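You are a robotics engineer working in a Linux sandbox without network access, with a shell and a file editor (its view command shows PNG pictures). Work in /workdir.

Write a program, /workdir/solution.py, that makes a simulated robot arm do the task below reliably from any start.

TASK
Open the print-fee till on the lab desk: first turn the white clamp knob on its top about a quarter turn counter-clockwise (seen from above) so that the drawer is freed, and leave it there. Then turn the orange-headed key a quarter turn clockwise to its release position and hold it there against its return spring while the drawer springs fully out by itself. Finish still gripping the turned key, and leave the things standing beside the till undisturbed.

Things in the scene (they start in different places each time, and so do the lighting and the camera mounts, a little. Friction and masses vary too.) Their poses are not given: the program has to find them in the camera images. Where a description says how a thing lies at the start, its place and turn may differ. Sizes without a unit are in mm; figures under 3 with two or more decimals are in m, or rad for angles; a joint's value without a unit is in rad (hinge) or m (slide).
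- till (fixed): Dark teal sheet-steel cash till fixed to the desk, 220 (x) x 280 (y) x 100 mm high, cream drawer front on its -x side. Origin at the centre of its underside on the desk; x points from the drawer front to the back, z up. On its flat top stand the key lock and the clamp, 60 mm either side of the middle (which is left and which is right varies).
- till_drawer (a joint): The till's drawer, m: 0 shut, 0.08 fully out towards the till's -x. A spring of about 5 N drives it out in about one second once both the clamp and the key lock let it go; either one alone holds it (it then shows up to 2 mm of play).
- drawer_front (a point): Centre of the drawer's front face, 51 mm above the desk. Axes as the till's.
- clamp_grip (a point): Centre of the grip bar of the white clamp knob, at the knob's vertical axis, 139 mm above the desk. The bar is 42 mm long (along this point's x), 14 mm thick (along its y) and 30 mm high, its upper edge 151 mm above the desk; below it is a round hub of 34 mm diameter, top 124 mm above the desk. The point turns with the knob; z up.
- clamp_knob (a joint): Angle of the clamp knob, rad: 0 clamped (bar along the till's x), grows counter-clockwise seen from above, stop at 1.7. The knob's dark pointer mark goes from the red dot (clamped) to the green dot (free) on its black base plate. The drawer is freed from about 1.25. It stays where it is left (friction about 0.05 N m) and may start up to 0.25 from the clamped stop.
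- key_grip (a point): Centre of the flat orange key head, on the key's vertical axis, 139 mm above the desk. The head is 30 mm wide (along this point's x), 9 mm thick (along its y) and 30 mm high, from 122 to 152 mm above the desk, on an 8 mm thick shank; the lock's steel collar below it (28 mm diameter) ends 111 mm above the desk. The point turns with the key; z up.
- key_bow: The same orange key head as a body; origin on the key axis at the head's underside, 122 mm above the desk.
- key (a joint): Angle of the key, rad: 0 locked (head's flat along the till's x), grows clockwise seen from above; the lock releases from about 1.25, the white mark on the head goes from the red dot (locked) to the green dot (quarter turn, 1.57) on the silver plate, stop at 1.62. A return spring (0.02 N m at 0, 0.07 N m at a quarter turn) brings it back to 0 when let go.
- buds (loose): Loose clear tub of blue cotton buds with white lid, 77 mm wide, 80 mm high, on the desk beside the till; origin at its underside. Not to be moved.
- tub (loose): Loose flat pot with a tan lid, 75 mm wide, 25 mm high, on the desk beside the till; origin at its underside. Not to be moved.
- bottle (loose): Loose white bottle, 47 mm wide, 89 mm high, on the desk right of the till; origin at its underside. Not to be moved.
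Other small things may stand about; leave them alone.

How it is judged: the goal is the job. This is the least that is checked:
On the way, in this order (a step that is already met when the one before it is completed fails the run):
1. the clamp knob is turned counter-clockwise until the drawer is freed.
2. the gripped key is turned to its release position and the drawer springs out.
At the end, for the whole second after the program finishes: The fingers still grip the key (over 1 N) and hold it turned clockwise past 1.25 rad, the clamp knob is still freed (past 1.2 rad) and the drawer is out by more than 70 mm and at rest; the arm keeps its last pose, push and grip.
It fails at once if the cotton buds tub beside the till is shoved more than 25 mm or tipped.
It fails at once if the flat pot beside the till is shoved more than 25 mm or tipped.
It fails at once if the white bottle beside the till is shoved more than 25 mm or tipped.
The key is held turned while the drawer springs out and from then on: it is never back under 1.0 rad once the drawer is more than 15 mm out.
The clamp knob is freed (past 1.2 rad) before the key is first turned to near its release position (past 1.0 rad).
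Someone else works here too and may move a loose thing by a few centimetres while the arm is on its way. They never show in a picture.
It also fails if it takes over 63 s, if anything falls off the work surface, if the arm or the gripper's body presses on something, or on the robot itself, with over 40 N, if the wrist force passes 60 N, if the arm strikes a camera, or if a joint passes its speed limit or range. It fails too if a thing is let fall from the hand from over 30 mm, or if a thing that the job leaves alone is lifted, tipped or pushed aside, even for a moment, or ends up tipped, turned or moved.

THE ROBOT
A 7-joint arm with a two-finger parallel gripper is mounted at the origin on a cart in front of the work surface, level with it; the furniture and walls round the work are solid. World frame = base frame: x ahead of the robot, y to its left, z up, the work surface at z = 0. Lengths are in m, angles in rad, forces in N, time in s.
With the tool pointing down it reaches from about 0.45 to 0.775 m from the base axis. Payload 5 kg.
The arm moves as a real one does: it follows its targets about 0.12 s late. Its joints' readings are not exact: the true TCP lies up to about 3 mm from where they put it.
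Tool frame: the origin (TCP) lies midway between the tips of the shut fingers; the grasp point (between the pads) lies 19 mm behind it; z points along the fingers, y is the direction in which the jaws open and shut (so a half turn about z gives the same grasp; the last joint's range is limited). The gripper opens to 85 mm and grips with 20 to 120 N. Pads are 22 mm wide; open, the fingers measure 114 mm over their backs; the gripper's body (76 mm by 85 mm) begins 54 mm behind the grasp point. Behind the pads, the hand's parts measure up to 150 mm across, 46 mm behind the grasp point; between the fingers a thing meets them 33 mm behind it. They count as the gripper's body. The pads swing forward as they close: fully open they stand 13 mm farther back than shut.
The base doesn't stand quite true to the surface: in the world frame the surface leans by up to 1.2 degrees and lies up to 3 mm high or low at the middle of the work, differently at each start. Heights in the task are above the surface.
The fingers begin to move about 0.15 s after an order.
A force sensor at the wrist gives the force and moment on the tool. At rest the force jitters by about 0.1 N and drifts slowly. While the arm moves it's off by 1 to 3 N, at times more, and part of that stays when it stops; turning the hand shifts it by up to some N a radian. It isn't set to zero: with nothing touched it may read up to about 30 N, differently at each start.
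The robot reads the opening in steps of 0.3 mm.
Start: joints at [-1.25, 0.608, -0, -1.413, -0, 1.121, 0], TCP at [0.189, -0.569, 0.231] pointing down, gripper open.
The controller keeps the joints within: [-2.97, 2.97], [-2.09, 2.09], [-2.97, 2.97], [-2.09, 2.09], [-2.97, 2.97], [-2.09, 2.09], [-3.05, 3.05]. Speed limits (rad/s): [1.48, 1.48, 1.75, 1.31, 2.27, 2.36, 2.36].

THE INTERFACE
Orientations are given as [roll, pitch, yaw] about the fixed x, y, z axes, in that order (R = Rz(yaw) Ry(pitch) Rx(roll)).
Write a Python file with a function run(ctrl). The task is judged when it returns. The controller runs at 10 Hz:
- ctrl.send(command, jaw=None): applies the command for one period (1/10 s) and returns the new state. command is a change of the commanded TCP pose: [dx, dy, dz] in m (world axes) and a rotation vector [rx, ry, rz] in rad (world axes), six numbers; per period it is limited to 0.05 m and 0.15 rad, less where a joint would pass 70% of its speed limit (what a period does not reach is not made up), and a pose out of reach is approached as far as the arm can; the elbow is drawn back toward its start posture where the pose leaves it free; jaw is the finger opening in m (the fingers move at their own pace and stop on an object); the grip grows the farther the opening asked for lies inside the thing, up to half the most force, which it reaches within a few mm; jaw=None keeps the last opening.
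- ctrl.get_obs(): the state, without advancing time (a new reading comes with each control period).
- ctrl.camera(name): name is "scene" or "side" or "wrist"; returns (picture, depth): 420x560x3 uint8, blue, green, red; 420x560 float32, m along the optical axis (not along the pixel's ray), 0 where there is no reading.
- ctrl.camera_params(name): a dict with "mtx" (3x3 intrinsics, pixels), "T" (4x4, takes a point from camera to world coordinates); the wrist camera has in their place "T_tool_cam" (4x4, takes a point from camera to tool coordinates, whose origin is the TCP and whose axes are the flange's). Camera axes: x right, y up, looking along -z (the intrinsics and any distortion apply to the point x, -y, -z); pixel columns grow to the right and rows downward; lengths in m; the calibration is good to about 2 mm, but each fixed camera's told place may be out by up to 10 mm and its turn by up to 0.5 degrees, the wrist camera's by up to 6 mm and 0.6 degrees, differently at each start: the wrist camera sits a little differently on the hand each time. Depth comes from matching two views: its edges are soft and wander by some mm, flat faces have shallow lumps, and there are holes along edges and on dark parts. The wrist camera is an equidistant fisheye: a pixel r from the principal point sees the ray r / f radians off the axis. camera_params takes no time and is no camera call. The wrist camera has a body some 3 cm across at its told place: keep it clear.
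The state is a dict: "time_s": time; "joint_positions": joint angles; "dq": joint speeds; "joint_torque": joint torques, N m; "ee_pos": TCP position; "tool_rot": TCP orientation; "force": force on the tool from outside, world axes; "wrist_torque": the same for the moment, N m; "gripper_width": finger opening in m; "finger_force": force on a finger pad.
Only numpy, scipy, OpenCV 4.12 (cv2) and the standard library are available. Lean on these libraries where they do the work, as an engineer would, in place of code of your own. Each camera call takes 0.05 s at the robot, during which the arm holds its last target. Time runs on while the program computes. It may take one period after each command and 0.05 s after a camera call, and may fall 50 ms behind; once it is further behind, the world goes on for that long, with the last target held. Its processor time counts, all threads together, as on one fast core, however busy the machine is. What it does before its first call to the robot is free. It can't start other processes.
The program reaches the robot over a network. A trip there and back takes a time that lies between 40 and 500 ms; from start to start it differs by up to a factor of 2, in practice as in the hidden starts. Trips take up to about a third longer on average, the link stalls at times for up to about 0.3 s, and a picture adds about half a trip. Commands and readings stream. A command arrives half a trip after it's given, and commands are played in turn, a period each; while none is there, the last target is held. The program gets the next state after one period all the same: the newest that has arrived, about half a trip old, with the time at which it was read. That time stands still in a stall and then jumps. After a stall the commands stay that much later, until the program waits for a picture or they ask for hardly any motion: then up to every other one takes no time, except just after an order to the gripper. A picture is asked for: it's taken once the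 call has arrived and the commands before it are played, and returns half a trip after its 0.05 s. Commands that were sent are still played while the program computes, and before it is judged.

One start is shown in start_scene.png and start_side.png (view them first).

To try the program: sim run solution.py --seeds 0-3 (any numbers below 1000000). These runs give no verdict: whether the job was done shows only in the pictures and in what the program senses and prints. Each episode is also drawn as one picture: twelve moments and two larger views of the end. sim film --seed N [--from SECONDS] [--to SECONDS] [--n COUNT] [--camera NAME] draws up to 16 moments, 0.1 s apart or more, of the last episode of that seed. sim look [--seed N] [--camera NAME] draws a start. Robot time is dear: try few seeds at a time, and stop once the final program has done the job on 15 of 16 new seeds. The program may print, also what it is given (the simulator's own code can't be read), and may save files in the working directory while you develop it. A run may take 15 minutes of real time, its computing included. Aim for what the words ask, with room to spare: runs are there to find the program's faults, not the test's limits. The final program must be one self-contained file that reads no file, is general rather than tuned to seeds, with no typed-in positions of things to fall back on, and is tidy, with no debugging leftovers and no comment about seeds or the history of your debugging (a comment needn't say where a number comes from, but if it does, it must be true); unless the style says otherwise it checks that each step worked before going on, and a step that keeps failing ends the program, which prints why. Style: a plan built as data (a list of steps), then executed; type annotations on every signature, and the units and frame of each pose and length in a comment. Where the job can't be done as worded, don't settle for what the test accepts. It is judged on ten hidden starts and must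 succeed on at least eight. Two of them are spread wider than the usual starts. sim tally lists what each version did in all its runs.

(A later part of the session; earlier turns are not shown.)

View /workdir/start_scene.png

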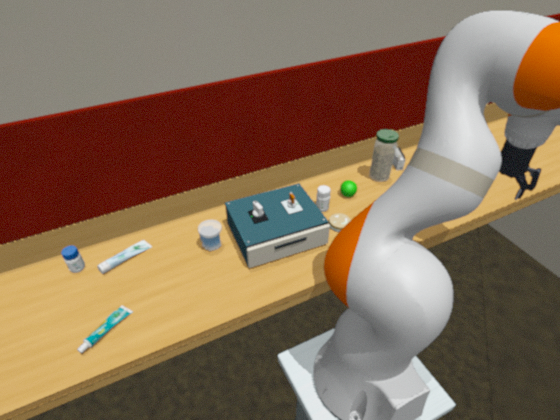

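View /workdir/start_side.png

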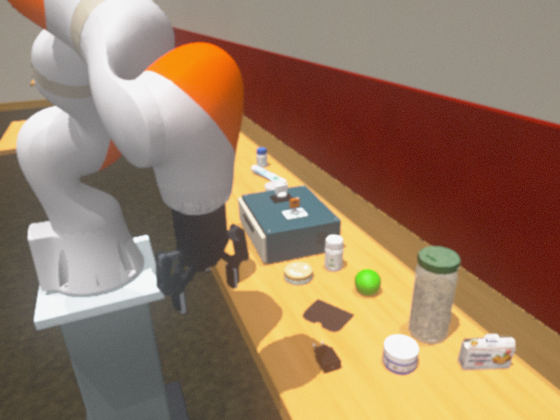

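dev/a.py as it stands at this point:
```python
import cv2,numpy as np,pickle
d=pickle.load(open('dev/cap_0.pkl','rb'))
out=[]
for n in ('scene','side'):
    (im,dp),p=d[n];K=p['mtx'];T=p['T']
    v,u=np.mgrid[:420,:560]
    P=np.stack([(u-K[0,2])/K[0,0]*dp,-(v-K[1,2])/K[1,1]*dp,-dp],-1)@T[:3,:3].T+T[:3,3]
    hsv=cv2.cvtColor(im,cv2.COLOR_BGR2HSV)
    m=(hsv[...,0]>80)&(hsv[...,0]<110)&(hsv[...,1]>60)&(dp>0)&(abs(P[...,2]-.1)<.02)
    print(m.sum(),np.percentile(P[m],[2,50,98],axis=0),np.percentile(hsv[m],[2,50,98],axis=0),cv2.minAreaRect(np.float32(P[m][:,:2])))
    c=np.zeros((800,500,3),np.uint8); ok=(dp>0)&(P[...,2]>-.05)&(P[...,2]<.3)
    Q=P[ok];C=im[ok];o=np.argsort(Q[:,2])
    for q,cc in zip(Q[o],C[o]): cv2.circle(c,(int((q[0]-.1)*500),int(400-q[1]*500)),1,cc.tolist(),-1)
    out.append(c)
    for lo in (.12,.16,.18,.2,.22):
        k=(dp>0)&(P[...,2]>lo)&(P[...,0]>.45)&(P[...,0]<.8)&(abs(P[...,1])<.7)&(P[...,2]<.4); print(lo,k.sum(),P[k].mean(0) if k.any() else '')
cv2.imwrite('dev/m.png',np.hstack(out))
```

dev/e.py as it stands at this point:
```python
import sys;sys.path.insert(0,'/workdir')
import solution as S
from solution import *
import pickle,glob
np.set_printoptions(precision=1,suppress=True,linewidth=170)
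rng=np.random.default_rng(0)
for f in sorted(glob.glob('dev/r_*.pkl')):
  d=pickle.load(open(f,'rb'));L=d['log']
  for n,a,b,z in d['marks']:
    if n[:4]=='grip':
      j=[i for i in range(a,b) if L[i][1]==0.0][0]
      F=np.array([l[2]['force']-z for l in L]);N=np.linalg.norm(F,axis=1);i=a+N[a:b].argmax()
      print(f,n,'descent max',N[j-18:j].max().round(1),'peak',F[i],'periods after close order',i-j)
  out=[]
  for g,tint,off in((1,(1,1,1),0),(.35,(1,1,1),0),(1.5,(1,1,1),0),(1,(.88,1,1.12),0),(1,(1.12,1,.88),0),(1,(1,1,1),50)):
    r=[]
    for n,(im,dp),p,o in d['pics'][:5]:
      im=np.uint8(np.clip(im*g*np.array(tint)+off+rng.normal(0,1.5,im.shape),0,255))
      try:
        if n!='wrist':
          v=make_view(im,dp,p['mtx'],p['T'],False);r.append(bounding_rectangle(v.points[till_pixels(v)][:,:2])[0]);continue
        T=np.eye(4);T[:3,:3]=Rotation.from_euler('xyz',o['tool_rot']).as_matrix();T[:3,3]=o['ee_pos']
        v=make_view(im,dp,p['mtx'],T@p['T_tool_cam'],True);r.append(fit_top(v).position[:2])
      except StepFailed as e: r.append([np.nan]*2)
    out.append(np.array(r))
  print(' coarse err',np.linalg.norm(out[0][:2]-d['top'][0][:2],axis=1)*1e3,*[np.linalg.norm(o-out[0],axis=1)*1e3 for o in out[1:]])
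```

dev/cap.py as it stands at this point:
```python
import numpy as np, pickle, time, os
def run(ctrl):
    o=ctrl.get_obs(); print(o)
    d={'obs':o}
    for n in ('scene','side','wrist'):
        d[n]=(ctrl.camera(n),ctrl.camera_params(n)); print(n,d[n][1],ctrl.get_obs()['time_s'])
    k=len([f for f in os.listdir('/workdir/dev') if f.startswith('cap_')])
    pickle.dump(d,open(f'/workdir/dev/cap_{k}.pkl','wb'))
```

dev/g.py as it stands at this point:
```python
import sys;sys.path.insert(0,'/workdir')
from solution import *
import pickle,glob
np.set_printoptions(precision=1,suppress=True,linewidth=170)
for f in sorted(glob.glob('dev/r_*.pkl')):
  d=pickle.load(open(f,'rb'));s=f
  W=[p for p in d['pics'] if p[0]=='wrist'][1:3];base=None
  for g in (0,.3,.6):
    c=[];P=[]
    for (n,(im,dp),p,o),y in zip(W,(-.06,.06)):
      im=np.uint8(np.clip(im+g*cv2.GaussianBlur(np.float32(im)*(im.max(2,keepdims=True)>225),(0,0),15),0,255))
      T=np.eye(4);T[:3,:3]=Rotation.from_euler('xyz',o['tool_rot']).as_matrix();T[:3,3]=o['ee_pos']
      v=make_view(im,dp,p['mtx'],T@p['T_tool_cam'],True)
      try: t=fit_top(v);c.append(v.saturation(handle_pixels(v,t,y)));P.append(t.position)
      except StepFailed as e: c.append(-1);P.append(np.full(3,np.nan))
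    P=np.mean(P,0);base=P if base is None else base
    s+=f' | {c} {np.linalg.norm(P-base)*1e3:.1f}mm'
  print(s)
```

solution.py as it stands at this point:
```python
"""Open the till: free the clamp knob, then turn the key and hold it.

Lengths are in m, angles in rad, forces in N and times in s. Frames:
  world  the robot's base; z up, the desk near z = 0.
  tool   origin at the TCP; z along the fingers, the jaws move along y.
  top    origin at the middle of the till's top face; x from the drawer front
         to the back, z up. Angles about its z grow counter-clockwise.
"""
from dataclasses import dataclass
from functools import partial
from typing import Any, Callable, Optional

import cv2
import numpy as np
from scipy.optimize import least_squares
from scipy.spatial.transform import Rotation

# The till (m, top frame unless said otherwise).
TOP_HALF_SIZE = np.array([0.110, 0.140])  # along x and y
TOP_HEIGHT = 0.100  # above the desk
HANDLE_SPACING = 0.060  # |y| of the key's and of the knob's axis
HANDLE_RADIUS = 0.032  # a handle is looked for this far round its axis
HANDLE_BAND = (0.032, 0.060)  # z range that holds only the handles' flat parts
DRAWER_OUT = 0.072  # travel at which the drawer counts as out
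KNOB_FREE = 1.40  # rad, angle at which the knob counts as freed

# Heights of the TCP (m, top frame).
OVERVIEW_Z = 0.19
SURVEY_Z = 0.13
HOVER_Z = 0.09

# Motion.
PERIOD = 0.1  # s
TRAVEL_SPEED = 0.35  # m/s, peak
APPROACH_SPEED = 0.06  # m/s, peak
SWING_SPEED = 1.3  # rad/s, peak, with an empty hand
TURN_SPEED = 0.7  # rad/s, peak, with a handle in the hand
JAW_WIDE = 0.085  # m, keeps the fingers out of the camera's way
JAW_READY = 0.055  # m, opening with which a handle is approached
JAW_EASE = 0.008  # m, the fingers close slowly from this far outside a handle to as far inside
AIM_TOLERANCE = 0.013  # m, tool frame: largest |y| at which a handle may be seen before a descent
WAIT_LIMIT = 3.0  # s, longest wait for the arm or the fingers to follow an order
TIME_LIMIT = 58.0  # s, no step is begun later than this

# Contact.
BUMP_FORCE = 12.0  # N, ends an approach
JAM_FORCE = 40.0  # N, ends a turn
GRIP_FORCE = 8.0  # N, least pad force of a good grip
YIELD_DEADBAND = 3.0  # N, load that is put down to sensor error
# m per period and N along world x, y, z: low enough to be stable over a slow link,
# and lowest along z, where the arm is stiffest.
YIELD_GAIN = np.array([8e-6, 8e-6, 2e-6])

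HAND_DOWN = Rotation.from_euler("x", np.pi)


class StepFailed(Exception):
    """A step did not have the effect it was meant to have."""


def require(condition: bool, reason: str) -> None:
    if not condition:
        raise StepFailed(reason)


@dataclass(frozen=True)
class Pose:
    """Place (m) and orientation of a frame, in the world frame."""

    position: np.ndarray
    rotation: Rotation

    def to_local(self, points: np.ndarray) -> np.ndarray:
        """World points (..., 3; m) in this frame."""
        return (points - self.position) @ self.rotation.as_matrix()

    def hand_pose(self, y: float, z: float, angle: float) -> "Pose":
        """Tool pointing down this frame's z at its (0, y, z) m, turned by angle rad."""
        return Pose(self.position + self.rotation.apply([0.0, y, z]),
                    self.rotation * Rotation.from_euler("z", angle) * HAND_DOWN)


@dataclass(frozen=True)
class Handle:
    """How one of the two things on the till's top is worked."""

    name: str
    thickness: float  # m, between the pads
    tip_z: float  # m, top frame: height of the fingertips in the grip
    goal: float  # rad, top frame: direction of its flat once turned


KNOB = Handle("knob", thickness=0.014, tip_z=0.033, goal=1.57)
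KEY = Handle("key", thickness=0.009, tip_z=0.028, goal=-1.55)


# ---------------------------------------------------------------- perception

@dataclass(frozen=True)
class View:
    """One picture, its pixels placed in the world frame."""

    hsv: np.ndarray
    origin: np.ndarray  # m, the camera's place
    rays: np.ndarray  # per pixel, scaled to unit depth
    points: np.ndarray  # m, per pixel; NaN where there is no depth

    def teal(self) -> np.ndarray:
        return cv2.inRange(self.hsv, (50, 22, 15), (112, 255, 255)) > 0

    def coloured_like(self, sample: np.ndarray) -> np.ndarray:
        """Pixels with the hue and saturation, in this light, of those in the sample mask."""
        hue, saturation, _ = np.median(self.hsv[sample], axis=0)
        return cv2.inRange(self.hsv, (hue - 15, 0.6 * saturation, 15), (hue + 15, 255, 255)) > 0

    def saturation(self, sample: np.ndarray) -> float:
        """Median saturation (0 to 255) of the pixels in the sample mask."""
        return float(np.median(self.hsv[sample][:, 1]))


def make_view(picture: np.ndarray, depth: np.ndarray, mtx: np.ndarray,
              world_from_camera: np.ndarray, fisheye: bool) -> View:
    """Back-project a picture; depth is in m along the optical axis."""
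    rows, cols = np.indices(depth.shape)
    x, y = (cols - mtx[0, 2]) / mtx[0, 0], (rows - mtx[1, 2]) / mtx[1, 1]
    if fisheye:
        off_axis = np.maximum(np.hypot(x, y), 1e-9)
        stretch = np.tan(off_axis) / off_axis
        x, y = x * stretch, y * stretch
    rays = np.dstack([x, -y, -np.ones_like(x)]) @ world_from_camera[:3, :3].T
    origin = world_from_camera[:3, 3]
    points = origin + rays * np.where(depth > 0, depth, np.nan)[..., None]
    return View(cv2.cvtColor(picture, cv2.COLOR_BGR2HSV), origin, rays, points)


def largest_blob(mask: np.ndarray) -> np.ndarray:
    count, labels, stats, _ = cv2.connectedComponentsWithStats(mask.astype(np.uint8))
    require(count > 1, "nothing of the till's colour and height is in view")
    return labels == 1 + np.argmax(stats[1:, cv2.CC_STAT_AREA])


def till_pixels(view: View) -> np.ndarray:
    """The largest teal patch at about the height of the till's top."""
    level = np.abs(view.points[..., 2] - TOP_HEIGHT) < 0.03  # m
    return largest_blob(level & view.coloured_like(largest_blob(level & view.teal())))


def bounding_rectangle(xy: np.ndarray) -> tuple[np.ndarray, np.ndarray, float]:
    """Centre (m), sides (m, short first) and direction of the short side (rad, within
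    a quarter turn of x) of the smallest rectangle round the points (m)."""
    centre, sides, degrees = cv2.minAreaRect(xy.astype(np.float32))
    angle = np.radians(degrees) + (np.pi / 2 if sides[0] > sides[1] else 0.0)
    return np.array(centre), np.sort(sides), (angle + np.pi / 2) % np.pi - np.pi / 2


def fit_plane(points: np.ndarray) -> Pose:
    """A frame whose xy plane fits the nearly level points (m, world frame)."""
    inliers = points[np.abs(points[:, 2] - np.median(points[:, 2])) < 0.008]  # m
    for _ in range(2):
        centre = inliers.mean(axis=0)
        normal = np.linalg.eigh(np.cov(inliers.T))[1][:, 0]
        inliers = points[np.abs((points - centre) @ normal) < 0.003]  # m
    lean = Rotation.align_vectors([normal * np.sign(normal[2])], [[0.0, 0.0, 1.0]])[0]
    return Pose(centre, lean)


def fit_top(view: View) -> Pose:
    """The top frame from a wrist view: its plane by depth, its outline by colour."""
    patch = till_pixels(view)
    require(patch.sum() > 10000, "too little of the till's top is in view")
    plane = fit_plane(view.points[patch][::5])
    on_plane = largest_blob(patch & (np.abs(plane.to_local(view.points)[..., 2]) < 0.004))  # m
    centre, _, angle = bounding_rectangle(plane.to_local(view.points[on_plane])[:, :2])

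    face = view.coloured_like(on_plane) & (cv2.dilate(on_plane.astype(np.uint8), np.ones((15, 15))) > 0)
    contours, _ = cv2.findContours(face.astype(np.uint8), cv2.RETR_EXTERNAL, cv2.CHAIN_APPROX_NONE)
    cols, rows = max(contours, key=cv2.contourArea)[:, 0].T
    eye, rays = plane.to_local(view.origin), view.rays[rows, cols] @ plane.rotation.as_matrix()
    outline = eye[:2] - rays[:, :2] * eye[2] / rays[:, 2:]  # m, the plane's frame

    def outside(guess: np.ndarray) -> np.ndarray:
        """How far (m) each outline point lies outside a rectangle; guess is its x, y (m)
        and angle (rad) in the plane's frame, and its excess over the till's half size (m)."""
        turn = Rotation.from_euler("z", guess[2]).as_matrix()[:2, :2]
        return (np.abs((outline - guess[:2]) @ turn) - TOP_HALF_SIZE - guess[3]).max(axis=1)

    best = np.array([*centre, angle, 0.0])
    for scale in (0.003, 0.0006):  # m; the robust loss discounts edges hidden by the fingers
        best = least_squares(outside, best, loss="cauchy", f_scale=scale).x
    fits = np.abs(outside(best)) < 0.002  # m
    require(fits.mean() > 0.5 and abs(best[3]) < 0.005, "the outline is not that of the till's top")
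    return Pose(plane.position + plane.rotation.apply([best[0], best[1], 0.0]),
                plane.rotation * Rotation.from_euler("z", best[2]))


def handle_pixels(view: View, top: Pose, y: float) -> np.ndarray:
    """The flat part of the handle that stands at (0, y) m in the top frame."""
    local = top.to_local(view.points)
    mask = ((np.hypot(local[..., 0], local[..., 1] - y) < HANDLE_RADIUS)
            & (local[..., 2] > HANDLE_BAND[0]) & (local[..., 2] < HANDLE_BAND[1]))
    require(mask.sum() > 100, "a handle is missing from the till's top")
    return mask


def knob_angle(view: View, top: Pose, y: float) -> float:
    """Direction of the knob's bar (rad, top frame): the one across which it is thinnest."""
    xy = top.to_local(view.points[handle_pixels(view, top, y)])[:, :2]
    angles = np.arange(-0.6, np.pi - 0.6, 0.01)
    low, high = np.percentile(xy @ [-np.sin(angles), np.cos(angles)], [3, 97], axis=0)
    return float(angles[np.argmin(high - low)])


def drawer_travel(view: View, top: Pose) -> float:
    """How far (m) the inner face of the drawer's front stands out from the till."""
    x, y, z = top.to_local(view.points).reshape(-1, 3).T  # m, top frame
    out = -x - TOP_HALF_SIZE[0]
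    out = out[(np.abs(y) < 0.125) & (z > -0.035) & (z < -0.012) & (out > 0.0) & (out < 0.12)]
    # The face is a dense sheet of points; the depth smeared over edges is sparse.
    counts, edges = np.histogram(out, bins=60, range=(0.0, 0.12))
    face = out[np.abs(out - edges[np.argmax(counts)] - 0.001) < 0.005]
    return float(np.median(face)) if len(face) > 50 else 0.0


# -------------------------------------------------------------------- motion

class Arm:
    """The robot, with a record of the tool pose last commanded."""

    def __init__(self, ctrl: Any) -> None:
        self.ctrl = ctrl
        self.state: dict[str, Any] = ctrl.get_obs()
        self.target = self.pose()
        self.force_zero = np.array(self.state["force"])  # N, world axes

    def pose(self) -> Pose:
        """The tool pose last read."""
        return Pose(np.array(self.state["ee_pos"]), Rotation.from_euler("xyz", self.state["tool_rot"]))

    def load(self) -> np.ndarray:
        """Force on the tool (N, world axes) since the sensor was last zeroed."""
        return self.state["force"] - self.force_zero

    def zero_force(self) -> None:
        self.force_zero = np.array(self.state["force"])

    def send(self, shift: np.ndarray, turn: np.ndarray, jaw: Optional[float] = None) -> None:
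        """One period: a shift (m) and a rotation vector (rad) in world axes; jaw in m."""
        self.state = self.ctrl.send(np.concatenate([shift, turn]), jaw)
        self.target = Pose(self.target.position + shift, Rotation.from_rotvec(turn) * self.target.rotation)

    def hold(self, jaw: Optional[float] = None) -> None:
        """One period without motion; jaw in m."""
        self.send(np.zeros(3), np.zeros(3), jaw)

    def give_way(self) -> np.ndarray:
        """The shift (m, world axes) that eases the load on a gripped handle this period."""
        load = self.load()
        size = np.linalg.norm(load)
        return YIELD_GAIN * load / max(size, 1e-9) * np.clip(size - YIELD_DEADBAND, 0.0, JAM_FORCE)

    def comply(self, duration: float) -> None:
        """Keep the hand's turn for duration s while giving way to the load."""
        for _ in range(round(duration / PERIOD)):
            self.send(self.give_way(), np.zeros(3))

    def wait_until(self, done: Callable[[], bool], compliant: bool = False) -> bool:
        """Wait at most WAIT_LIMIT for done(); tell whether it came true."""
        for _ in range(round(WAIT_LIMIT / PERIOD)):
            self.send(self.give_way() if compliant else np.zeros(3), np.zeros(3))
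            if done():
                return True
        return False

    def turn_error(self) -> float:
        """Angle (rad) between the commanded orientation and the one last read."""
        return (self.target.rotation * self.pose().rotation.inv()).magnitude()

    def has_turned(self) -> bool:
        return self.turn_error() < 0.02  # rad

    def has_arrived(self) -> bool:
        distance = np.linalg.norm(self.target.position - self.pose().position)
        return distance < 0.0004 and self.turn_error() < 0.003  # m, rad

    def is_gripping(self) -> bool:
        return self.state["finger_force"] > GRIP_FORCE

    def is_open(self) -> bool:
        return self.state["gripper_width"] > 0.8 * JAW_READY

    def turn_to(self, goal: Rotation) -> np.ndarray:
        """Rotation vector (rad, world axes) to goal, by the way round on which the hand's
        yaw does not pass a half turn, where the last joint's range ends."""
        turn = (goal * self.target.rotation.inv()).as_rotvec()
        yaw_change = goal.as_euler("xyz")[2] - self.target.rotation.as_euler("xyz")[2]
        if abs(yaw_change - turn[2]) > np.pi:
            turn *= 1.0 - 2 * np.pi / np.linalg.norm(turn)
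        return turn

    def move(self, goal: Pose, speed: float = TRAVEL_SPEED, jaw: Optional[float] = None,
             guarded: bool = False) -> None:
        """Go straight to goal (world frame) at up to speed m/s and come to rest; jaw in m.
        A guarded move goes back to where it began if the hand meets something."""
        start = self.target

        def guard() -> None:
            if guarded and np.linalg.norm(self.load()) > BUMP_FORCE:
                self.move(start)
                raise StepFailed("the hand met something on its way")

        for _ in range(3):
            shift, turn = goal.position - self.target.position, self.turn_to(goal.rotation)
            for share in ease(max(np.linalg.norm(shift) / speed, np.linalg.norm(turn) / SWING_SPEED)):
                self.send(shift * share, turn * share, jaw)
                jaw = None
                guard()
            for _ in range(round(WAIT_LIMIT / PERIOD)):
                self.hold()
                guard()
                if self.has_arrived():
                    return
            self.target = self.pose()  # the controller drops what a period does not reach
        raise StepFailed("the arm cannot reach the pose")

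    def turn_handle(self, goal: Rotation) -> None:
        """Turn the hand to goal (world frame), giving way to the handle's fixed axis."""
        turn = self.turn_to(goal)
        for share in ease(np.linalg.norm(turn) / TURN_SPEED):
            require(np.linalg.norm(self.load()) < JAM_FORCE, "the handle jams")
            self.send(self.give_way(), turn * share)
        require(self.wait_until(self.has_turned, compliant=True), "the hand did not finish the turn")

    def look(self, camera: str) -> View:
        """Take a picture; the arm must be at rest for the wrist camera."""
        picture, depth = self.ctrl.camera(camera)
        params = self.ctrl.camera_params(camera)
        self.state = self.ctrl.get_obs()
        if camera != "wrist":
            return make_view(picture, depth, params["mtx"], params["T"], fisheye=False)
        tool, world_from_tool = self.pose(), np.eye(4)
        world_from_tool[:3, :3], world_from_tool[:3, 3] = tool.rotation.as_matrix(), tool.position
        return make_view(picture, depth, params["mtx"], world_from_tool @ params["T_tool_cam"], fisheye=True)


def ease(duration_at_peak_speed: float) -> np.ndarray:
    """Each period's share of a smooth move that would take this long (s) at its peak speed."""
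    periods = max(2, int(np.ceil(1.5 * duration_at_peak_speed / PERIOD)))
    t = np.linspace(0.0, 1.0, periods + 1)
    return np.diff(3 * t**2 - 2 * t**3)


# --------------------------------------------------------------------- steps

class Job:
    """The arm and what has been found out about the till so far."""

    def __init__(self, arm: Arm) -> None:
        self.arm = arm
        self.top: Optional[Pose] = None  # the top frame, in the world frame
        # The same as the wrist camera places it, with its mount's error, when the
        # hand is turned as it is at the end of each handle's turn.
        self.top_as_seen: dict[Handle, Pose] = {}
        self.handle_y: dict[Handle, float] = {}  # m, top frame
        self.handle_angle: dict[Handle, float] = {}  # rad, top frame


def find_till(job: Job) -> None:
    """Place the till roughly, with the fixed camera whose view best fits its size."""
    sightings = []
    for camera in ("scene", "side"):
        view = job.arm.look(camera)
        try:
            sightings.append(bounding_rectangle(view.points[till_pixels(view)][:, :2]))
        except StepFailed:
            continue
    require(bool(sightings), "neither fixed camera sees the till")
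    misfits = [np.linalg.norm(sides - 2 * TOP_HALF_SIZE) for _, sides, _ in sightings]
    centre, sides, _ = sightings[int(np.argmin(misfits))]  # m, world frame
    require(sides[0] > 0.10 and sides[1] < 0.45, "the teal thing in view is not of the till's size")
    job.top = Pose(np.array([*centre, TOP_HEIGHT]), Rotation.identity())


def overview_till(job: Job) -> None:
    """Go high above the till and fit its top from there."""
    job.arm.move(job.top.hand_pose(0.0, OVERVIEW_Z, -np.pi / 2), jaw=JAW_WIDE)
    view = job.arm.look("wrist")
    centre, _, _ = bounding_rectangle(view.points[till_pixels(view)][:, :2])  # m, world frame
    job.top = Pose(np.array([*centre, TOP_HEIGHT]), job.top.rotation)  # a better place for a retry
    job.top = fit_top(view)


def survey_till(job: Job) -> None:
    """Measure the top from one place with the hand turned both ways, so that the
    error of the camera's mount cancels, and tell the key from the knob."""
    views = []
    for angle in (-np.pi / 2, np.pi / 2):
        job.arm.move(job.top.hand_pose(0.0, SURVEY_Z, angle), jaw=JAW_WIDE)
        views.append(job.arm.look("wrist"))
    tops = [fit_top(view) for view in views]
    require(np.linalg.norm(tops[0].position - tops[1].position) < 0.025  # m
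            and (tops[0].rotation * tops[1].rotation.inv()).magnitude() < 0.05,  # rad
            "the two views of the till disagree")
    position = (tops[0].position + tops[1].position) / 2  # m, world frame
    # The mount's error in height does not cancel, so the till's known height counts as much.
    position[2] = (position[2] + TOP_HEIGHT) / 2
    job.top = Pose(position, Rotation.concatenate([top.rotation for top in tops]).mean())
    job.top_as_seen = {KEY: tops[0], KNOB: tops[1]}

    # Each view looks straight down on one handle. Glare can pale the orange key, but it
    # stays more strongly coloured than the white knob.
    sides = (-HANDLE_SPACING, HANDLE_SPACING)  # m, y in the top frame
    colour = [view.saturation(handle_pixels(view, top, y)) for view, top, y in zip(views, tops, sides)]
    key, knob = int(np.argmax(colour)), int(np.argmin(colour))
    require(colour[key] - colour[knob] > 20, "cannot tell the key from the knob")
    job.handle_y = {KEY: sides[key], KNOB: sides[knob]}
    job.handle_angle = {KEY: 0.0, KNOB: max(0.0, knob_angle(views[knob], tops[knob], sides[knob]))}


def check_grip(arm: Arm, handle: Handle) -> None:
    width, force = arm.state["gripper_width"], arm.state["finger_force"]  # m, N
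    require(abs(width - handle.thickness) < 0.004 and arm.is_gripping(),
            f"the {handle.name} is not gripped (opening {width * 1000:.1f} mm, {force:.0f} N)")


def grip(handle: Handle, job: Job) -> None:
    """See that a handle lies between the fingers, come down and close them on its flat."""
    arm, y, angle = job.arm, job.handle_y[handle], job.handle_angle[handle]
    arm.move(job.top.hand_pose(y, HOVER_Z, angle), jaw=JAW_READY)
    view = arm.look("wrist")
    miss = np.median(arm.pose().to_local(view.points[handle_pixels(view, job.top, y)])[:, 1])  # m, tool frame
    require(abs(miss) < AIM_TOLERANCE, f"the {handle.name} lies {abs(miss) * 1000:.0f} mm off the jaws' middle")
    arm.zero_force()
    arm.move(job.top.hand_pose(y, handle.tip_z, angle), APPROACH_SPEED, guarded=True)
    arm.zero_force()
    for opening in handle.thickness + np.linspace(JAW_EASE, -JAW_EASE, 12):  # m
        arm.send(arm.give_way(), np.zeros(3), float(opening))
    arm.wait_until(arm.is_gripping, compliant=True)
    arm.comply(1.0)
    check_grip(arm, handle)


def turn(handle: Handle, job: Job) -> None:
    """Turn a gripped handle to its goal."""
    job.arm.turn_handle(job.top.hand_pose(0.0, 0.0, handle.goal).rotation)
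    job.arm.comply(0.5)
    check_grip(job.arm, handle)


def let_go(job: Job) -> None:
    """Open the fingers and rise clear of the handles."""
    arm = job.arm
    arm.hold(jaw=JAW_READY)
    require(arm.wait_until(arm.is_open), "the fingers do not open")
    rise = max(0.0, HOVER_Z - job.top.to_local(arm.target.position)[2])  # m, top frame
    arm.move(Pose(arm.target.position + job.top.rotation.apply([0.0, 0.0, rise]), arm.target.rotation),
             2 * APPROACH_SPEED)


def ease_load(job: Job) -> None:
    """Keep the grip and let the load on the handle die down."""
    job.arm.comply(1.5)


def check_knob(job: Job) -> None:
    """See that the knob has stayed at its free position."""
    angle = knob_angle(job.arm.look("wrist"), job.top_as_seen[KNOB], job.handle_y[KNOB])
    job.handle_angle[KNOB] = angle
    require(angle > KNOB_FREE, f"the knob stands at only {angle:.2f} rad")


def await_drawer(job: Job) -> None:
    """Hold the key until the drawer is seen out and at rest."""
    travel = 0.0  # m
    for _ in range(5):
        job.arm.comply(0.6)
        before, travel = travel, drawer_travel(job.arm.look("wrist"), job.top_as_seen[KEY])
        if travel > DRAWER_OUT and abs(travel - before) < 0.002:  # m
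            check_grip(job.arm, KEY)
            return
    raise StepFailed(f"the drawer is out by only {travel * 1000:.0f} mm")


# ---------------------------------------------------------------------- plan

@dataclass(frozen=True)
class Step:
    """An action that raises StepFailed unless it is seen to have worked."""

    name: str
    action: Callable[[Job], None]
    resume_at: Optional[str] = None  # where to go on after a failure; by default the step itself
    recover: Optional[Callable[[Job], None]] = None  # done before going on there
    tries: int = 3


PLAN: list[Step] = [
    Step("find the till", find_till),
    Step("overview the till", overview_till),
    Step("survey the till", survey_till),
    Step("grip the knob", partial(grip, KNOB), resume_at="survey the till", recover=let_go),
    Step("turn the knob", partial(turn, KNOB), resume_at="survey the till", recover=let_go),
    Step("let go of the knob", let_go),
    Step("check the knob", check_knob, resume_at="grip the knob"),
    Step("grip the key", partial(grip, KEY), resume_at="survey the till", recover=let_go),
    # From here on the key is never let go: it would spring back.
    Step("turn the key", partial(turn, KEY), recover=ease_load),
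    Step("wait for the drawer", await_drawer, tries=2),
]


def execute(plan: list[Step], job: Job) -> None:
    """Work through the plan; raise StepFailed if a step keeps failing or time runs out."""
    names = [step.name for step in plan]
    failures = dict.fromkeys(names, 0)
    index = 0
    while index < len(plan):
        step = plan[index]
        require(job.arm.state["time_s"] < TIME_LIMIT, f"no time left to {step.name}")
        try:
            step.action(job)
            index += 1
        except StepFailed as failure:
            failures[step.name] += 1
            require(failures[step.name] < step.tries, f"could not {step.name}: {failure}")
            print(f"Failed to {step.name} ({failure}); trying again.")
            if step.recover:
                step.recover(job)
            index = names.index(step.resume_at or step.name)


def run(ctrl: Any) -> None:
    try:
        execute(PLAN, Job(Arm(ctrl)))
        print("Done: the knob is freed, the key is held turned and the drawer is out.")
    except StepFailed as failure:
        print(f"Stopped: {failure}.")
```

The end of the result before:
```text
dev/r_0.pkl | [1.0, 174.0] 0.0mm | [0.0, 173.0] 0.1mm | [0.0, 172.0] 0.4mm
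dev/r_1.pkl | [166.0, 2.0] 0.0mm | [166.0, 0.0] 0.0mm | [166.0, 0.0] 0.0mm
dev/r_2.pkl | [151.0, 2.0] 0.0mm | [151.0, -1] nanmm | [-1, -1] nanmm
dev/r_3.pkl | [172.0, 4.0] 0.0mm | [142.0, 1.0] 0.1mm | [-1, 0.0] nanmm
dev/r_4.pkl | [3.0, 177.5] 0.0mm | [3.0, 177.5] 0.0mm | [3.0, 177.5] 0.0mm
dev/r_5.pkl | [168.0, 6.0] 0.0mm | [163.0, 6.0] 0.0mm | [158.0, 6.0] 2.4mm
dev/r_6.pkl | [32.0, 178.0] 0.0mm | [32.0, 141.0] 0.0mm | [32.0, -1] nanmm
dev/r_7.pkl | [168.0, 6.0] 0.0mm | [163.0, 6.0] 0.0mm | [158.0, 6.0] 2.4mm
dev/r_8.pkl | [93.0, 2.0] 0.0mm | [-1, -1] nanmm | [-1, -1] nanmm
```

```bash
cd /workdir; cp solution.py dev/old.py; python3 - <<'E'
s=open('solution.py').read()
def R(a,b):
    global s
    assert s.count(a)==1,a
    s=s.replace(a,b)
a=s.index('def fit_top');b=s.index('def handle_pixels')
s=s[:a]+'''def fit_top(view: View) -> Pose:
    """The top frame from a wrist view: its plane and rough outline by depth, which glare
    does not affect, and its exact outline by the edges in the picture."""
    patch = till_pixels(view)
    require(patch.sum() > 5000, "too little of the till's top is in view")
    plane = fit_plane(view.points[patch][::5])
    local = plane.to_local(view.points)  # m, the plane's frame
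    flat = cv2.morphologyEx((np.abs(local[..., 2]) < 0.003).astype(np.uint8), cv2.MORPH_OPEN, np.ones((3, 3)))
    _, labels = cv2.connectedComponents(flat)
    face = labels == np.argmax(np.bincount(labels[patch & (flat > 0)], minlength=1))
    centre, _, angle = bounding_rectangle(local[patch & face][:, :2])

    eye = plane.to_local(view.origin)  # m, the plane's frame

    def on_plane(mask: np.ndarray) -> np.ndarray:
        """Where (m, xy in the plane's frame) the rays of these pixels meet the plane."""
        rays = view.rays[mask] @ plane.rotation.as_matrix()
        return eye[:2] - rays[:, :2] * eye[2] / rays[:, 2:]

    contours, _ = cv2.findContours(face.astype(np.uint8), cv2.RETR_EXTERNAL, cv2.CHAIN_APPROX_NONE)
    rim = on_plane(cv2.drawContours(np.zeros_like(flat), contours, -1, 1) > 0)
    rectangle = np.array([*centre, angle, 0.0])
    for scale in (0.01, 0.002):  # m; the robust loss discounts what the fingers hide
        rectangle = least_squares(outside, rectangle, args=(rim,), loss="cauchy", f_scale=scale).x
    require(np.mean(np.abs(outside(rectangle, rim)) < 0.004) > 0.4 and abs(rectangle[3]) < 0.008,  # m
            "the outline is not that of the till's top")

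    edges = on_plane(view.edges)
    rectangle[3] = 0.0
    edges = edges[np.abs(outside(rectangle, edges)) < 0.004]  # m
    require(len(edges) > 300, "the edges of the till's top do not show")
    for scale in (0.002, 0.0006):  # m
        rectangle = least_squares(outside, rectangle, args=(edges,), loss="cauchy", f_scale=scale).x
    return Pose(plane.position + plane.rotation.apply([rectangle[0], rectangle[1], 0.0]),
                plane.rotation * Rotation.from_euler("z", rectangle[2]))


'''+s[b:]
R('def fit_top','''def outside(rectangle: np.ndarray, xy: np.ndarray) -> np.ndarray:
    """How far (m) each point lies outside a rectangle, given by its x, y (m) and angle
    (rad) in the points' frame and by its excess over the half size of the till's top (m)."""
    axes = Rotation.from_euler("z", rectangle[2]).as_matrix()[:2, :2]
    return (np.abs((xy - rectangle[:2]) @ axes) - TOP_HALF_SIZE - rectangle[3]).max(axis=1)


def fit_top''')
R('''    hsv: np.ndarray
''','''    hsv: np.ndarray
    edges: np.ndarray  # mask of the edges in red, where teal differs most from desk and drawer
''')
R('''    return View(cv2.cvtColor(picture, cv2.COLOR_BGR2HSV), origin, rays, points)''','''    edges = cv2.Canny(cv2.extractChannel(picture, 2), 40, 80) > 0
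    return View(cv2.cvtColor(picture, cv2.COLOR_BGR2HSV), edges, origin, rays, points)''')
open('solution.py','w').write(s)
E
python3 dev/g.py; python3 dev/e.py | grep coarse
cat > dev/h.py <<'E'
import sys;sys.path[:0]=['/workdir','/workdir/dev']
import solution as S, old as O
from solution import *
import pickle,glob,time
np.set_printoptions(precision=1,suppress=True,linewidth=170)
ls=S.least_squares;tr=[]
def spy(*a,**k):
    r=ls(*a,**k);tr.append((r.x,r.fun));return r
S.least_squares=spy
for f in sorted(glob.glob('dev/r_*.pkl')):
  d=pickle.load(open(f,'rb'))
  for n,(im,dp),p,o in [p for p in d['pics'] if p[0]=='wrist'][:3]:
      T=np.eye(4);T[:3,:3]=Rotation.from_euler('xyz',o['tool_rot']).as_matrix();T[:3,3]=o['ee_pos']
      t0=time.process_time();a=S.fit_top(S.make_view(im,dp,p['mtx'],T@p['T_tool_cam'],True));t0=time.process_time()-t0
      b=O.fit_top(O.make_view(im,dp,p['mtx'],T@p['T_tool_cam'],True))
      print(f,'new-old',b.to_local(a.position)*1e3,round((a.rotation*b.rotation.inv()).magnitude(),4),'depth-edge',(tr[-3][0]-tr[-1][0])*1e3,'inl',np.mean(abs(tr[-3][1])<.004).round(2),len(tr[-1][1]),np.mean(abs(tr[-1][1])<.001).round(2),round(t0,2))
E
python3 dev/h.py
```

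```text
dev/r_0.pkl | [1.0, 174.0] 0.0mm | [0.0, 173.0] 0.0mm | [0.0, 172.0] 0.1mm
dev/r_1.pkl | [166.0, 2.0] 0.0mm | [166.0, 0.0] 0.0mm | [166.0, 0.0] 0.1mm
dev/r_2.pkl | [151.0, 2.0] 0.0mm | [151.0, 0.0] 0.0mm | [151.0, 0.0] 0.0mm
dev/r_3.pkl | [172.0, 4.0] 0.0mm | [142.0, 1.0] 0.0mm | [115.0, 0.0] 0.1mm
dev/r_4.pkl | [3.0, 177.5] 0.0mm | [3.0, 177.5] 0.0mm | [3.0, 177.5] 0.0mm
dev/r_5.pkl | [168.0, 6.0] 0.0mm | [163.0, 6.0] 0.1mm | [158.0, 6.0] 0.2mm
dev/r_6.pkl | [32.0, 178.0] 0.0mm | [32.0, 141.0] 0.1mm | [32.0, 104.0] 0.1mm
dev/r_7.pkl | [168.0, 6.0] 0.0mm | [163.0, 6.0] 0.1mm | [158.0, 6.0] 0.2mm
dev/r_8.pkl | [93.0, 2.0] 0.0mm | [85.0, 0.0] 0.1mm | [72.0, 0.0] 0.1mm
 coarse err [24.1  6. ] [0.2 6.5 0.  0.1 0.1] [0.  0.6 0.1 0.3 0.1] [0.9 2.1 0.1 0.1 0. ] [0.  8.8 0.  0.  0. ] [0.  0.  0.1 0.1 0. ]
 coarse err [17.4 22.3] [10.3  0.   0.   0.1  0.1] [8.3 0.  0.4 0.2 0.1] [0.  2.5 0.1 0.  0. ] [9.3 0.1 0.  0.  0. ] [9.4 0.  0.2 0.  0. ]
 coarse err [13.6 12. ] [0.7 0.4 0.  0.1 0. ] [0.2 0.6 0.1 0.1 0.1] [1.7 0.4 0.  0.  0. ] [2.8 9.6 0.  0.  0. ] [0.1 0.7 0.  0.1 0.1]
 coarse err [11.6 24.7] [0.4 2.  0.  0.  0.1] [0.  0.  0.2 0.3 0.1] [7.9 2.  0.  0.  0. ] [3.4 1.9 0.  0.  0. ] [6.2 0.  0.1 0.1 0. ]
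 coarse err [21.7 29.3] [0.6 0.  0.  0.1 0. ] [0.7 0.  0.1 0.1 0.2] [0.8 6.8 0.  0.  0. ] [1.5 3.4 0.  0.  0. ] [0.8 0.  0.1 0.  0.1]
 coarse err [11.3 31.3] [0.7 5.3 0.1 0.1 0.1] [0.5 0.  0.2 0.4 0.2] [0.6 1.6 0.  0.1 0. ] [ 0.3 17.7  0.   0.   0. ] [0.5 0.  0.1 0.2 0.1]
dev/r_0.pkl new-old [0.  0.2 0. ] 0.0005 depth-edge [-1.3 -0.4  5.8 -0. ] inl 0.97 971 0.83 0.04
dev/r_0.pkl new-old [-0.2  0.1 -0. ] 0.0009 depth-edge [-0.7  0.3 -0.6  0.2] inl 0.86 1090 0.83 0.04
dev/r_0.pkl new-old [-0.1 -0.2  0. ] 0.0001 depth-edge [-0.8  0.8 -0.   0.1] inl 0.85 1155 0.8 0.04
dev/r_1.pkl new-old [-0.1  0.   0. ] 0.0005 depth-edge [-0.6 -0.3 -1.7  1. ] inl 1.0 940 0.9 0.03
dev/r_1.pkl new-old [-0.1  0.3  0. ] 0.0001 depth-edge [-0.3 -0.6 -5.3  1.1] inl 0.88 1143 0.8 0.04
dev/r_1.pkl new-old [-0.1 -0.2 -0. ] 0.0003 depth-edge [-1.   0.3 -3.7  1. ] inl 0.89 1304 0.68 0.04
dev/r_2.pkl new-old [-0.1  0.2 -0. ] 0.0009 depth-edge [-0.5  0.   0.9  0.9] inl 0.96 1000 0.89 0.03
dev/r_2.pkl new-old [-0.2  0.3 -0. ] 0.0008 depth-edge [-0.9 -0.4 -3.2  1. ] inl 0.85 1069 0.84 0.03
dev/r_2.pkl new-old [ 0.  -0.3  0. ] 0.0007 depth-edge [-0.5  0.8 -1.5  0.9] inl 0.86 1031 0.88 0.03
dev/r_3.pkl new-old [-0.   0.2  0. ] 0.0002 depth-edge [-0.7 -0.3 -0.1  0.5] inl 0.99 974 0.86 0.03
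dev/r_3.pkl new-old [-0.   0.2 -0. ] 0.0001 depth-edge [-0.6 -0.3 -1.5  0.5] inl 0.88 1114 0.81 0.04
dev/r_3.pkl new-old [-0.1 -0.4  0. ] 0.001 depth-edge [-1.3  0.4 -4.5  0.5] inl 0.87 1248 0.71 0.04
dev/r_4.pkl new-old [ 0.1  0.2 -0. ] 0.0005 depth-edge [-0.5 -0.6 -1.7  0.1] inl 0.98 963 0.9 0.03
dev/r_4.pkl new-old [-0.   0.3 -0. ] 0.0014 depth-edge [-0.4 -1.  -3.9  0.3] inl 0.89 1064 0.86 0.03
dev/r_4.pkl new-old [-0.  -0.4  0. ] 0.0002 depth-edge [-1.1  0.5 -3.   0.2] inl 0.89 1021 0.9 0.03
dev/r_5.pkl new-old [-0.   0.2 -0. ] 0.0004 depth-edge [-0.8 -0.2  0.9  0. ] inl 0.97 1058 0.78 0.03
dev/r_5.pkl new-old [-0.2  0.3  0. ] 0.0004 depth-edge [-0.8 -0.4  1.6  0.1] inl 0.87 1318 0.69 0.03
dev/r_5.pkl new-old [-0.1 -0.2  0. ] 0.0007 depth-edge [-0.5  0.8  1.3  0.2] inl 0.87 1363 0.66 0.04
dev/r_6.pkl new-old [-0.1  0.1 -0. ] 0.0002 depth-edge [-0.6 -0.3 -0.4  0.3] inl 0.99 951 0.88 0.03
dev/r_6.pkl new-old [-0.1  0.1  0. ] 0.0002 depth-edge [-0.6 -0.8  2.1  0.5] inl 0.88 1106 0.82 0.03
dev/r_6.pkl new-old [-0.1 -0.2  0. ] 0.0002 depth-edge [-1.1  0.5  0.2  0.5] inl 0.88 1071 0.85 0.03
dev/r_7.pkl new-old [-0.   0.2 -0. ] 0.0004 depth-edge [-0.8 -0.2  0.9  0. ] inl 0.97 1058 0.78 0.03
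dev/r_7.pkl new-old [-0.2  0.3  0. ] 0.0004 depth-edge [-0.8 -0.4  1.6  0.1] inl 0.87 1318 0.69 0.03
dev/r_7.pkl new-old [-0.1 -0.2  0. ] 0.0007 depth-edge [-0.5  0.8  1.3  0.2] inl 0.87 1363 0.66 0.03
dev/r_8.pkl new-old [-0.4  0.3 -0. ] 0.0004 depth-edge [-1.  -0.4  4.2  0.8] inl 0.95 915 0.88 0.03
dev/r_8.pkl new-old [-0.5  0.2  0. ] 0.0011 depth-edge [-0.6 -0.7  0.6  0.9] inl 0.9 1098 0.84 0.03
dev/r_8.pkl new-old [-0.7 -0.4 -0. ] 0.0022 depth-edge [-1.2  0.1 -3.5  0.8] inl 0.88 1269 0.69 0.03
Traceback (most recent call last):
  File "/workdir/dev/e.py", line 11, in <module>
    j=[i for i in range(a,b) if L[i][1]==0.0][0]
      ~~~~~~~~~~~~~~~~~~~~~~~~~~~~~~~~~~~~~~~^^^
IndexError: list index out of range
```

```bash
cd /workdir; python3 - <<'E'
s=open('solution.py').read()
a='''    rectangle = np.array([*centre, angle, 0.0])
'''
assert s.count(a)==1
s=s.replace(a,a+'''    rim = rim[outside(rectangle, rim) < 0.03]  # m; drops level neighbours that touch the till
''')
open('solution.py','w').write(s)
E
python3 dev/g.py && sim run solution.py --seeds 2000-2007 | grep -v -e drawn -e printed
```

```text
dev/r_0.pkl | [1.0, 174.0] 0.0mm | [0.0, 173.0] 0.0mm | [0.0, 172.0] 0.1mm
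dev/r_1.pkl | [166.0, 2.0] 0.0mm | [166.0, 0.0] 0.0mm | [166.0, 0.0] 0.1mm
dev/r_2.pkl | [151.0, 2.0] 0.0mm | [151.0, 0.0] 0.0mm | [151.0, 0.0] 0.0mm
dev/r_3.pkl | [172.0, 4.0] 0.0mm | [142.0, 1.0] 0.0mm | [115.0, 0.0] 0.1mm
dev/r_4.pkl | [3.0, 177.5] 0.0mm | [3.0, 177.5] 0.0mm | [3.0, 177.5] 0.0mm
dev/r_5.pkl | [168.0, 6.0] 0.0mm | [163.0, 6.0] 0.1mm | [158.0, 6.0] 0.2mm
dev/r_6.pkl | [32.0, 178.0] 0.0mm | [32.0, 141.0] 0.1mm | [32.0, 104.0] 0.1mm
dev/r_7.pkl | [168.0, 6.0] 0.0mm | [163.0, 6.0] 0.1mm | [158.0, 6.0] 0.2mm
dev/r_8.pkl | [93.0, 2.0] 0.0mm | [85.0, 0.0] 0.1mm | [72.0, 0.0] 0.1mm
seed 2000: ran (33.9 s, 0.14 s of it while the program computed)
  peaks (forces smoothed over 0.04 s; joint_speed as a share of its limit): {'wrist_N': 8.11, 'joint_speed': 0.54}
    Done: the knob is freed, the key is held turned and the drawer is out.
seed 2001: ran (35.16 s, 0.13 s of it while the program computed)
  peaks (forces smoothed over 0.04 s; joint_speed as a share of its limit): {'wrist_N': 10.94, 'joint_speed': 0.52}
    Done: the knob is freed, the key is held turned and the drawer is out.
seed 2002: ran (34.54 s, 0.16 s of it while the program computed)
  peaks (forces smoothed over 0.04 s; joint_speed as a share of its limit): {'wrist_N': 9.54, 'joint_speed': 0.51}
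    Done: the knob is freed, the key is held turned and the drawer is out.
seed 2003: ran (34.83 s, 0.14 s of it while the program computed)
  peaks (forces smoothed over 0.04 s; joint_speed as a share of its limit): {'wrist_N': 7.58, 'joint_speed': 0.53}
    Done: the knob is freed, the key is held turned and the drawer is out.
seed 2004: ran (33.87 s, 0.14 s of it while the program computed)
  peaks (forces smoothed over 0.04 s; joint_speed as a share of its limit): {'wrist_N': 6.56, 'joint_speed': 0.52}
    Done: the knob is freed, the key is held turned and the drawer is out.
seed 2005: ran (34.24 s, 0.1 s of it while the program computed)
  peaks (forces smoothed over 0.04 s; joint_speed as a share of its limit): {'wrist_N': 7.71, 'joint_speed': 0.54}
    Done: the knob is freed, the key is held turned and the drawer is out.
seed 2006: ran (35.16 s, 0.08 s of it while the program computed)
  peaks (forces smoothed over 0.04 s; joint_speed as a share of its limit): {'wrist_N': 7.14, 'joint_speed': 0.54}
    Done: the knob is freed, the key is held turned and the drawer is out.
seed 2007: ran (34.56 s, 0.08 s of it while the program computed)
  peaks (forces smoothed over 0.04 s; joint_speed as a share of its limit): {'wrist_N': 7.14, 'joint_speed': 0.54}
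    Done: the knob is freed, the key is held turned and the drawer is out.
8 run
```

```bash
cd /workdir; sim run solution.py --seeds 2008-2015 | grep -v -e drawn -e printed; sim tally | tail -3; python3 -c "
import cv2,numpy as np,glob
I=[cv2.resize(cv2.imread(glob.glob(f'pics/film_*_{s}.png')[0])[675:],None,fx=.55,fy=.55,interpolation=3) for s in range(2000,2016)]
I+= [I[0]*0]*2
cv2.imwrite('dev/m.png',np.vstack([np.hstack(I[i:i+3]) for i in range(0,18,3)]))"; grep -n -i -e seed -e lambda -e 'open(' solution.py
```

View /workdir/dev/m.png

```text
seed 2008: ran (34.93 s, 0.15 s of it while the program computed)
  peaks (forces smoothed over 0.04 s; joint_speed as a share of its limit): {'wrist_N': 10.15, 'joint_speed': 0.5}
    Done: the knob is freed, the key is held turned and the drawer is out.
seed 2009: ran (33.77 s, 0.16 s of it while the program computed)
  peaks (forces smoothed over 0.04 s; joint_speed as a share of its limit): {'wrist_N': 8.16, 'joint_speed': 0.51}
    Done: the knob is freed, the key is held turned and the drawer is out.
seed 2010: ran (34.05 s, 0.17 s of it while the program computed)
  peaks (forces smoothed over 0.04 s; joint_speed as a share of its limit): {'wrist_N': 7.69, 'joint_speed': 0.54}
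    Done: the knob is freed, the key is held turned and the drawer is out.
seed 2011: ran (34.32 s, 0.15 s of it while the program computed)
  peaks (forces smoothed over 0.04 s; joint_speed as a share of its limit): {'wrist_N': 6.73, 'joint_speed': 0.54}
    Done: the knob is freed, the key is held turned and the drawer is out.
seed 2012: ran (33.17 s, 0.14 s of it while the program computed)
  peaks (forces smoothed over 0.04 s; joint_speed as a share of its limit): {'wrist_N': 11.36, 'joint_speed': 0.51}
    Done: the knob is freed, the key is held turned and the drawer is out.
seed 2013: ran (34.17 s, 0.1 s of it while the program computed)
  peaks (forces smoothed over 0.04 s; joint_speed as a share of its limit): {'wrist_N': 6.06, 'joint_speed': 0.5}
    Done: the knob is freed, the key is held turned and the drawer is out.
seed 2014: ran (33.77 s, 0.15 s of it while the program computed)
  peaks (forces smoothed over 0.04 s; joint_speed as a share of its limit): {'wrist_N': 6.08, 'joint_speed': 0.54}
    Done: the knob is freed, the key is held turned and the drawer is out.
seed 2015: ran (33.17 s, 0.13 s of it while the program computed)
  peaks (forces smoothed over 0.04 s; joint_speed as a share of its limit): {'wrist_N': 10.12, 'joint_speed': 0.53}
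    Done: the knob is freed, the key is held turned and the drawer is out.
8 run
version 9, solution.py: 16 runs, on seeds 1000-1015; peak wrist force 11 N, highest fall 0 mm, largest shift of a thing to be left alone 0 mm
version 10, dev/t.py: 1 runs, on seeds 1015; peak wrist force 3 N, highest fall 0 mm, largest shift of a thing to be left alone 0 mm
version 11, solution.py as it stands: 16 runs, on seeds 2000-2015; peak wrist force 11 N, highest fall 0 mm, largest shift of a thing to be left alone 0 mm
306:    def is_open(self) -> bool:
```

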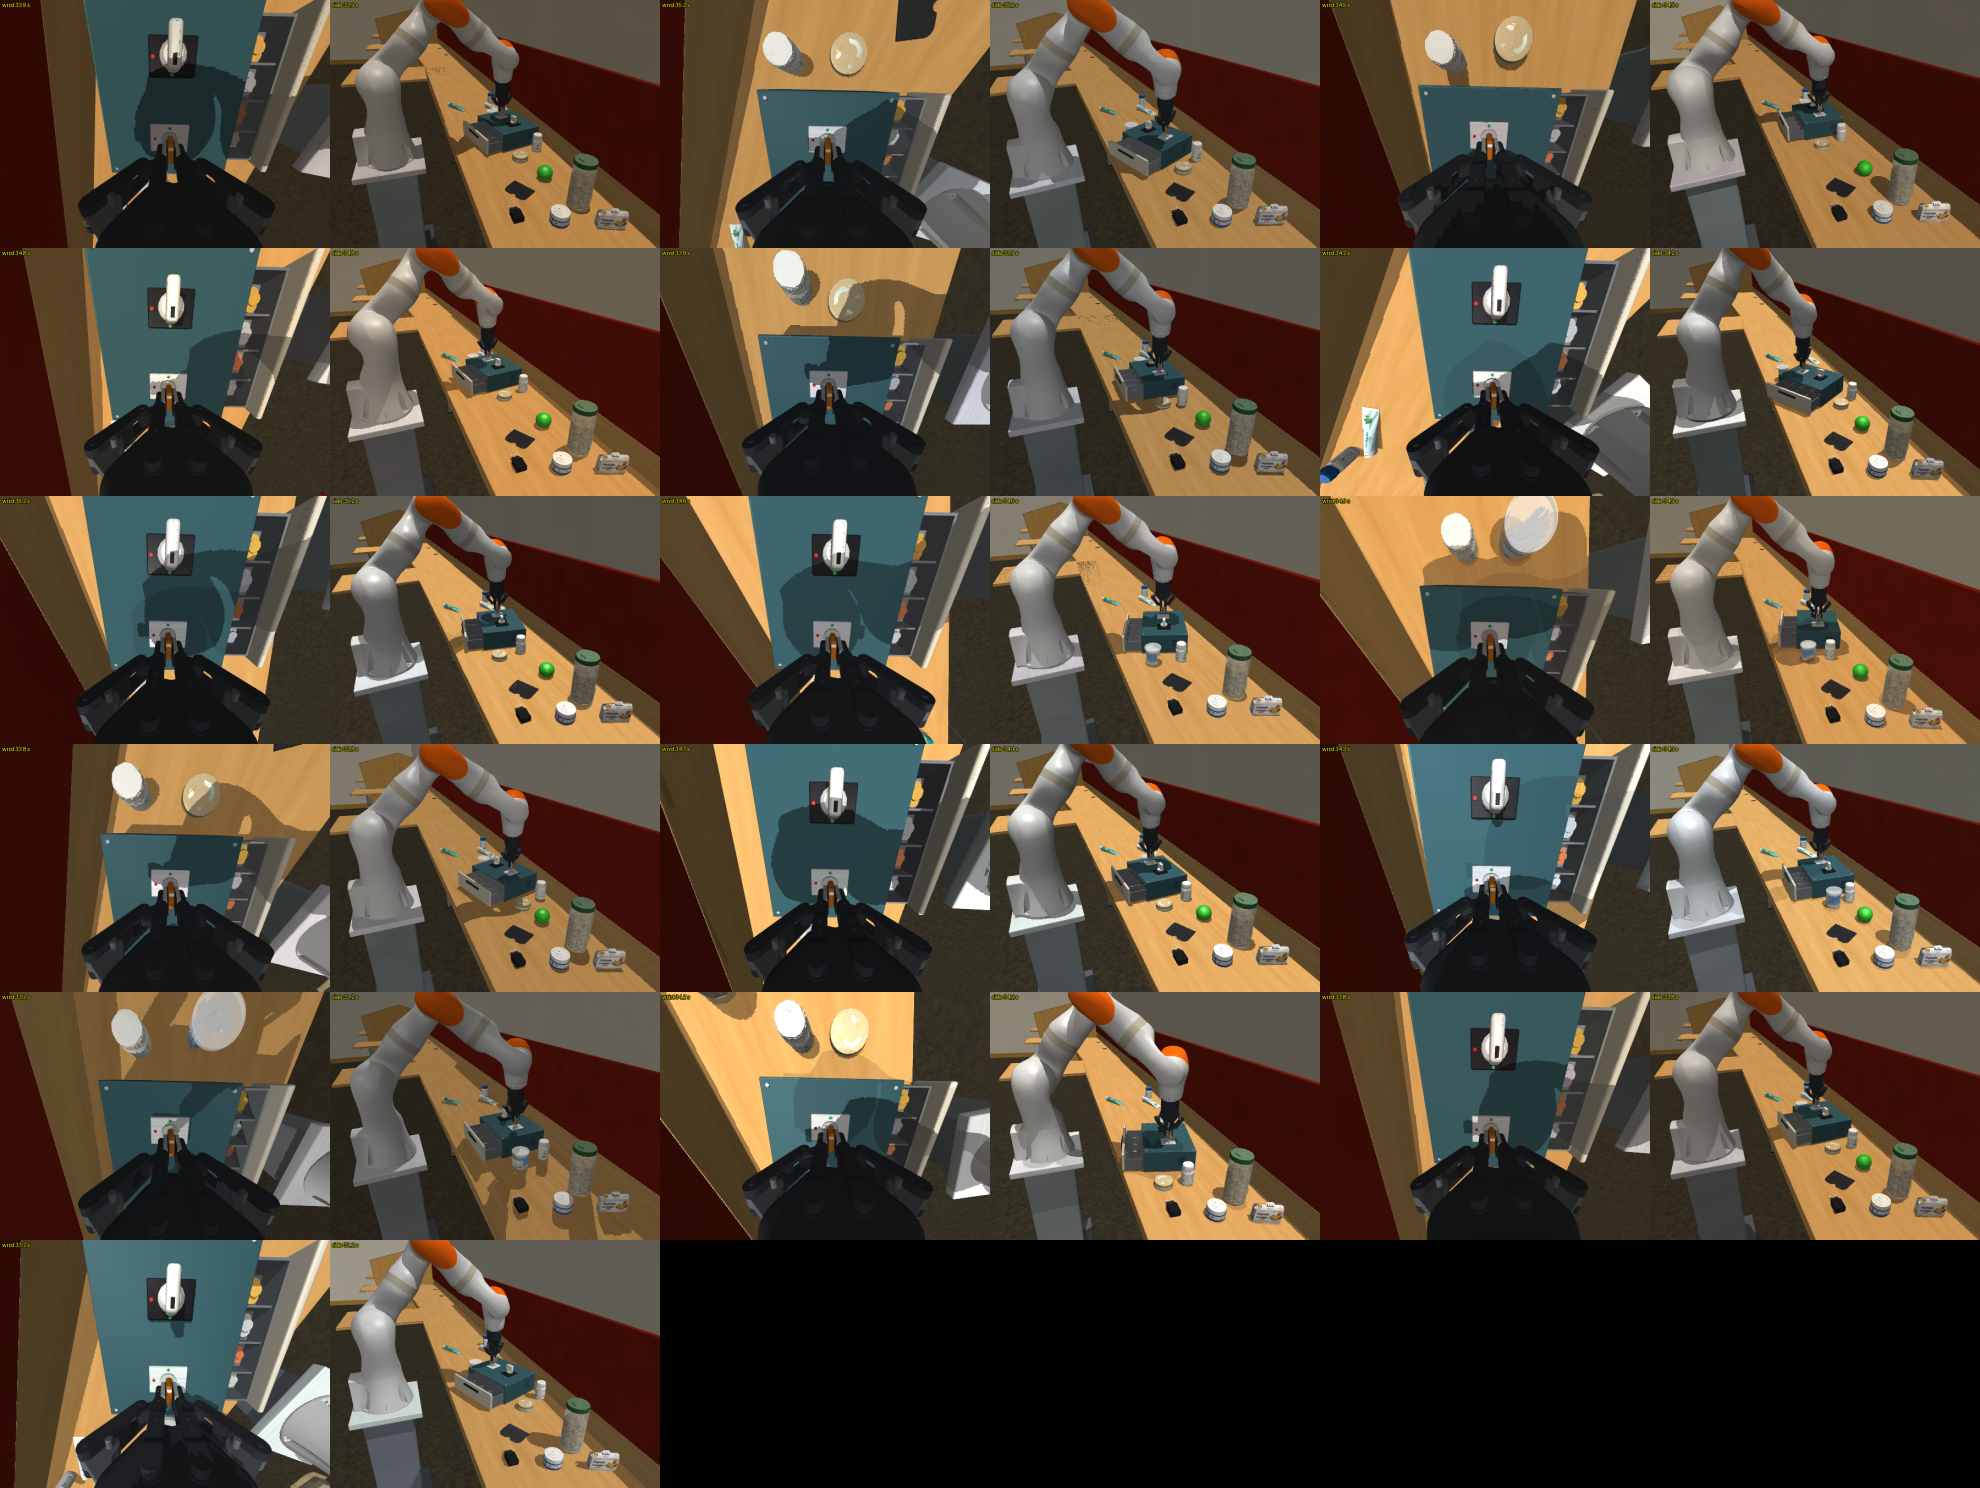

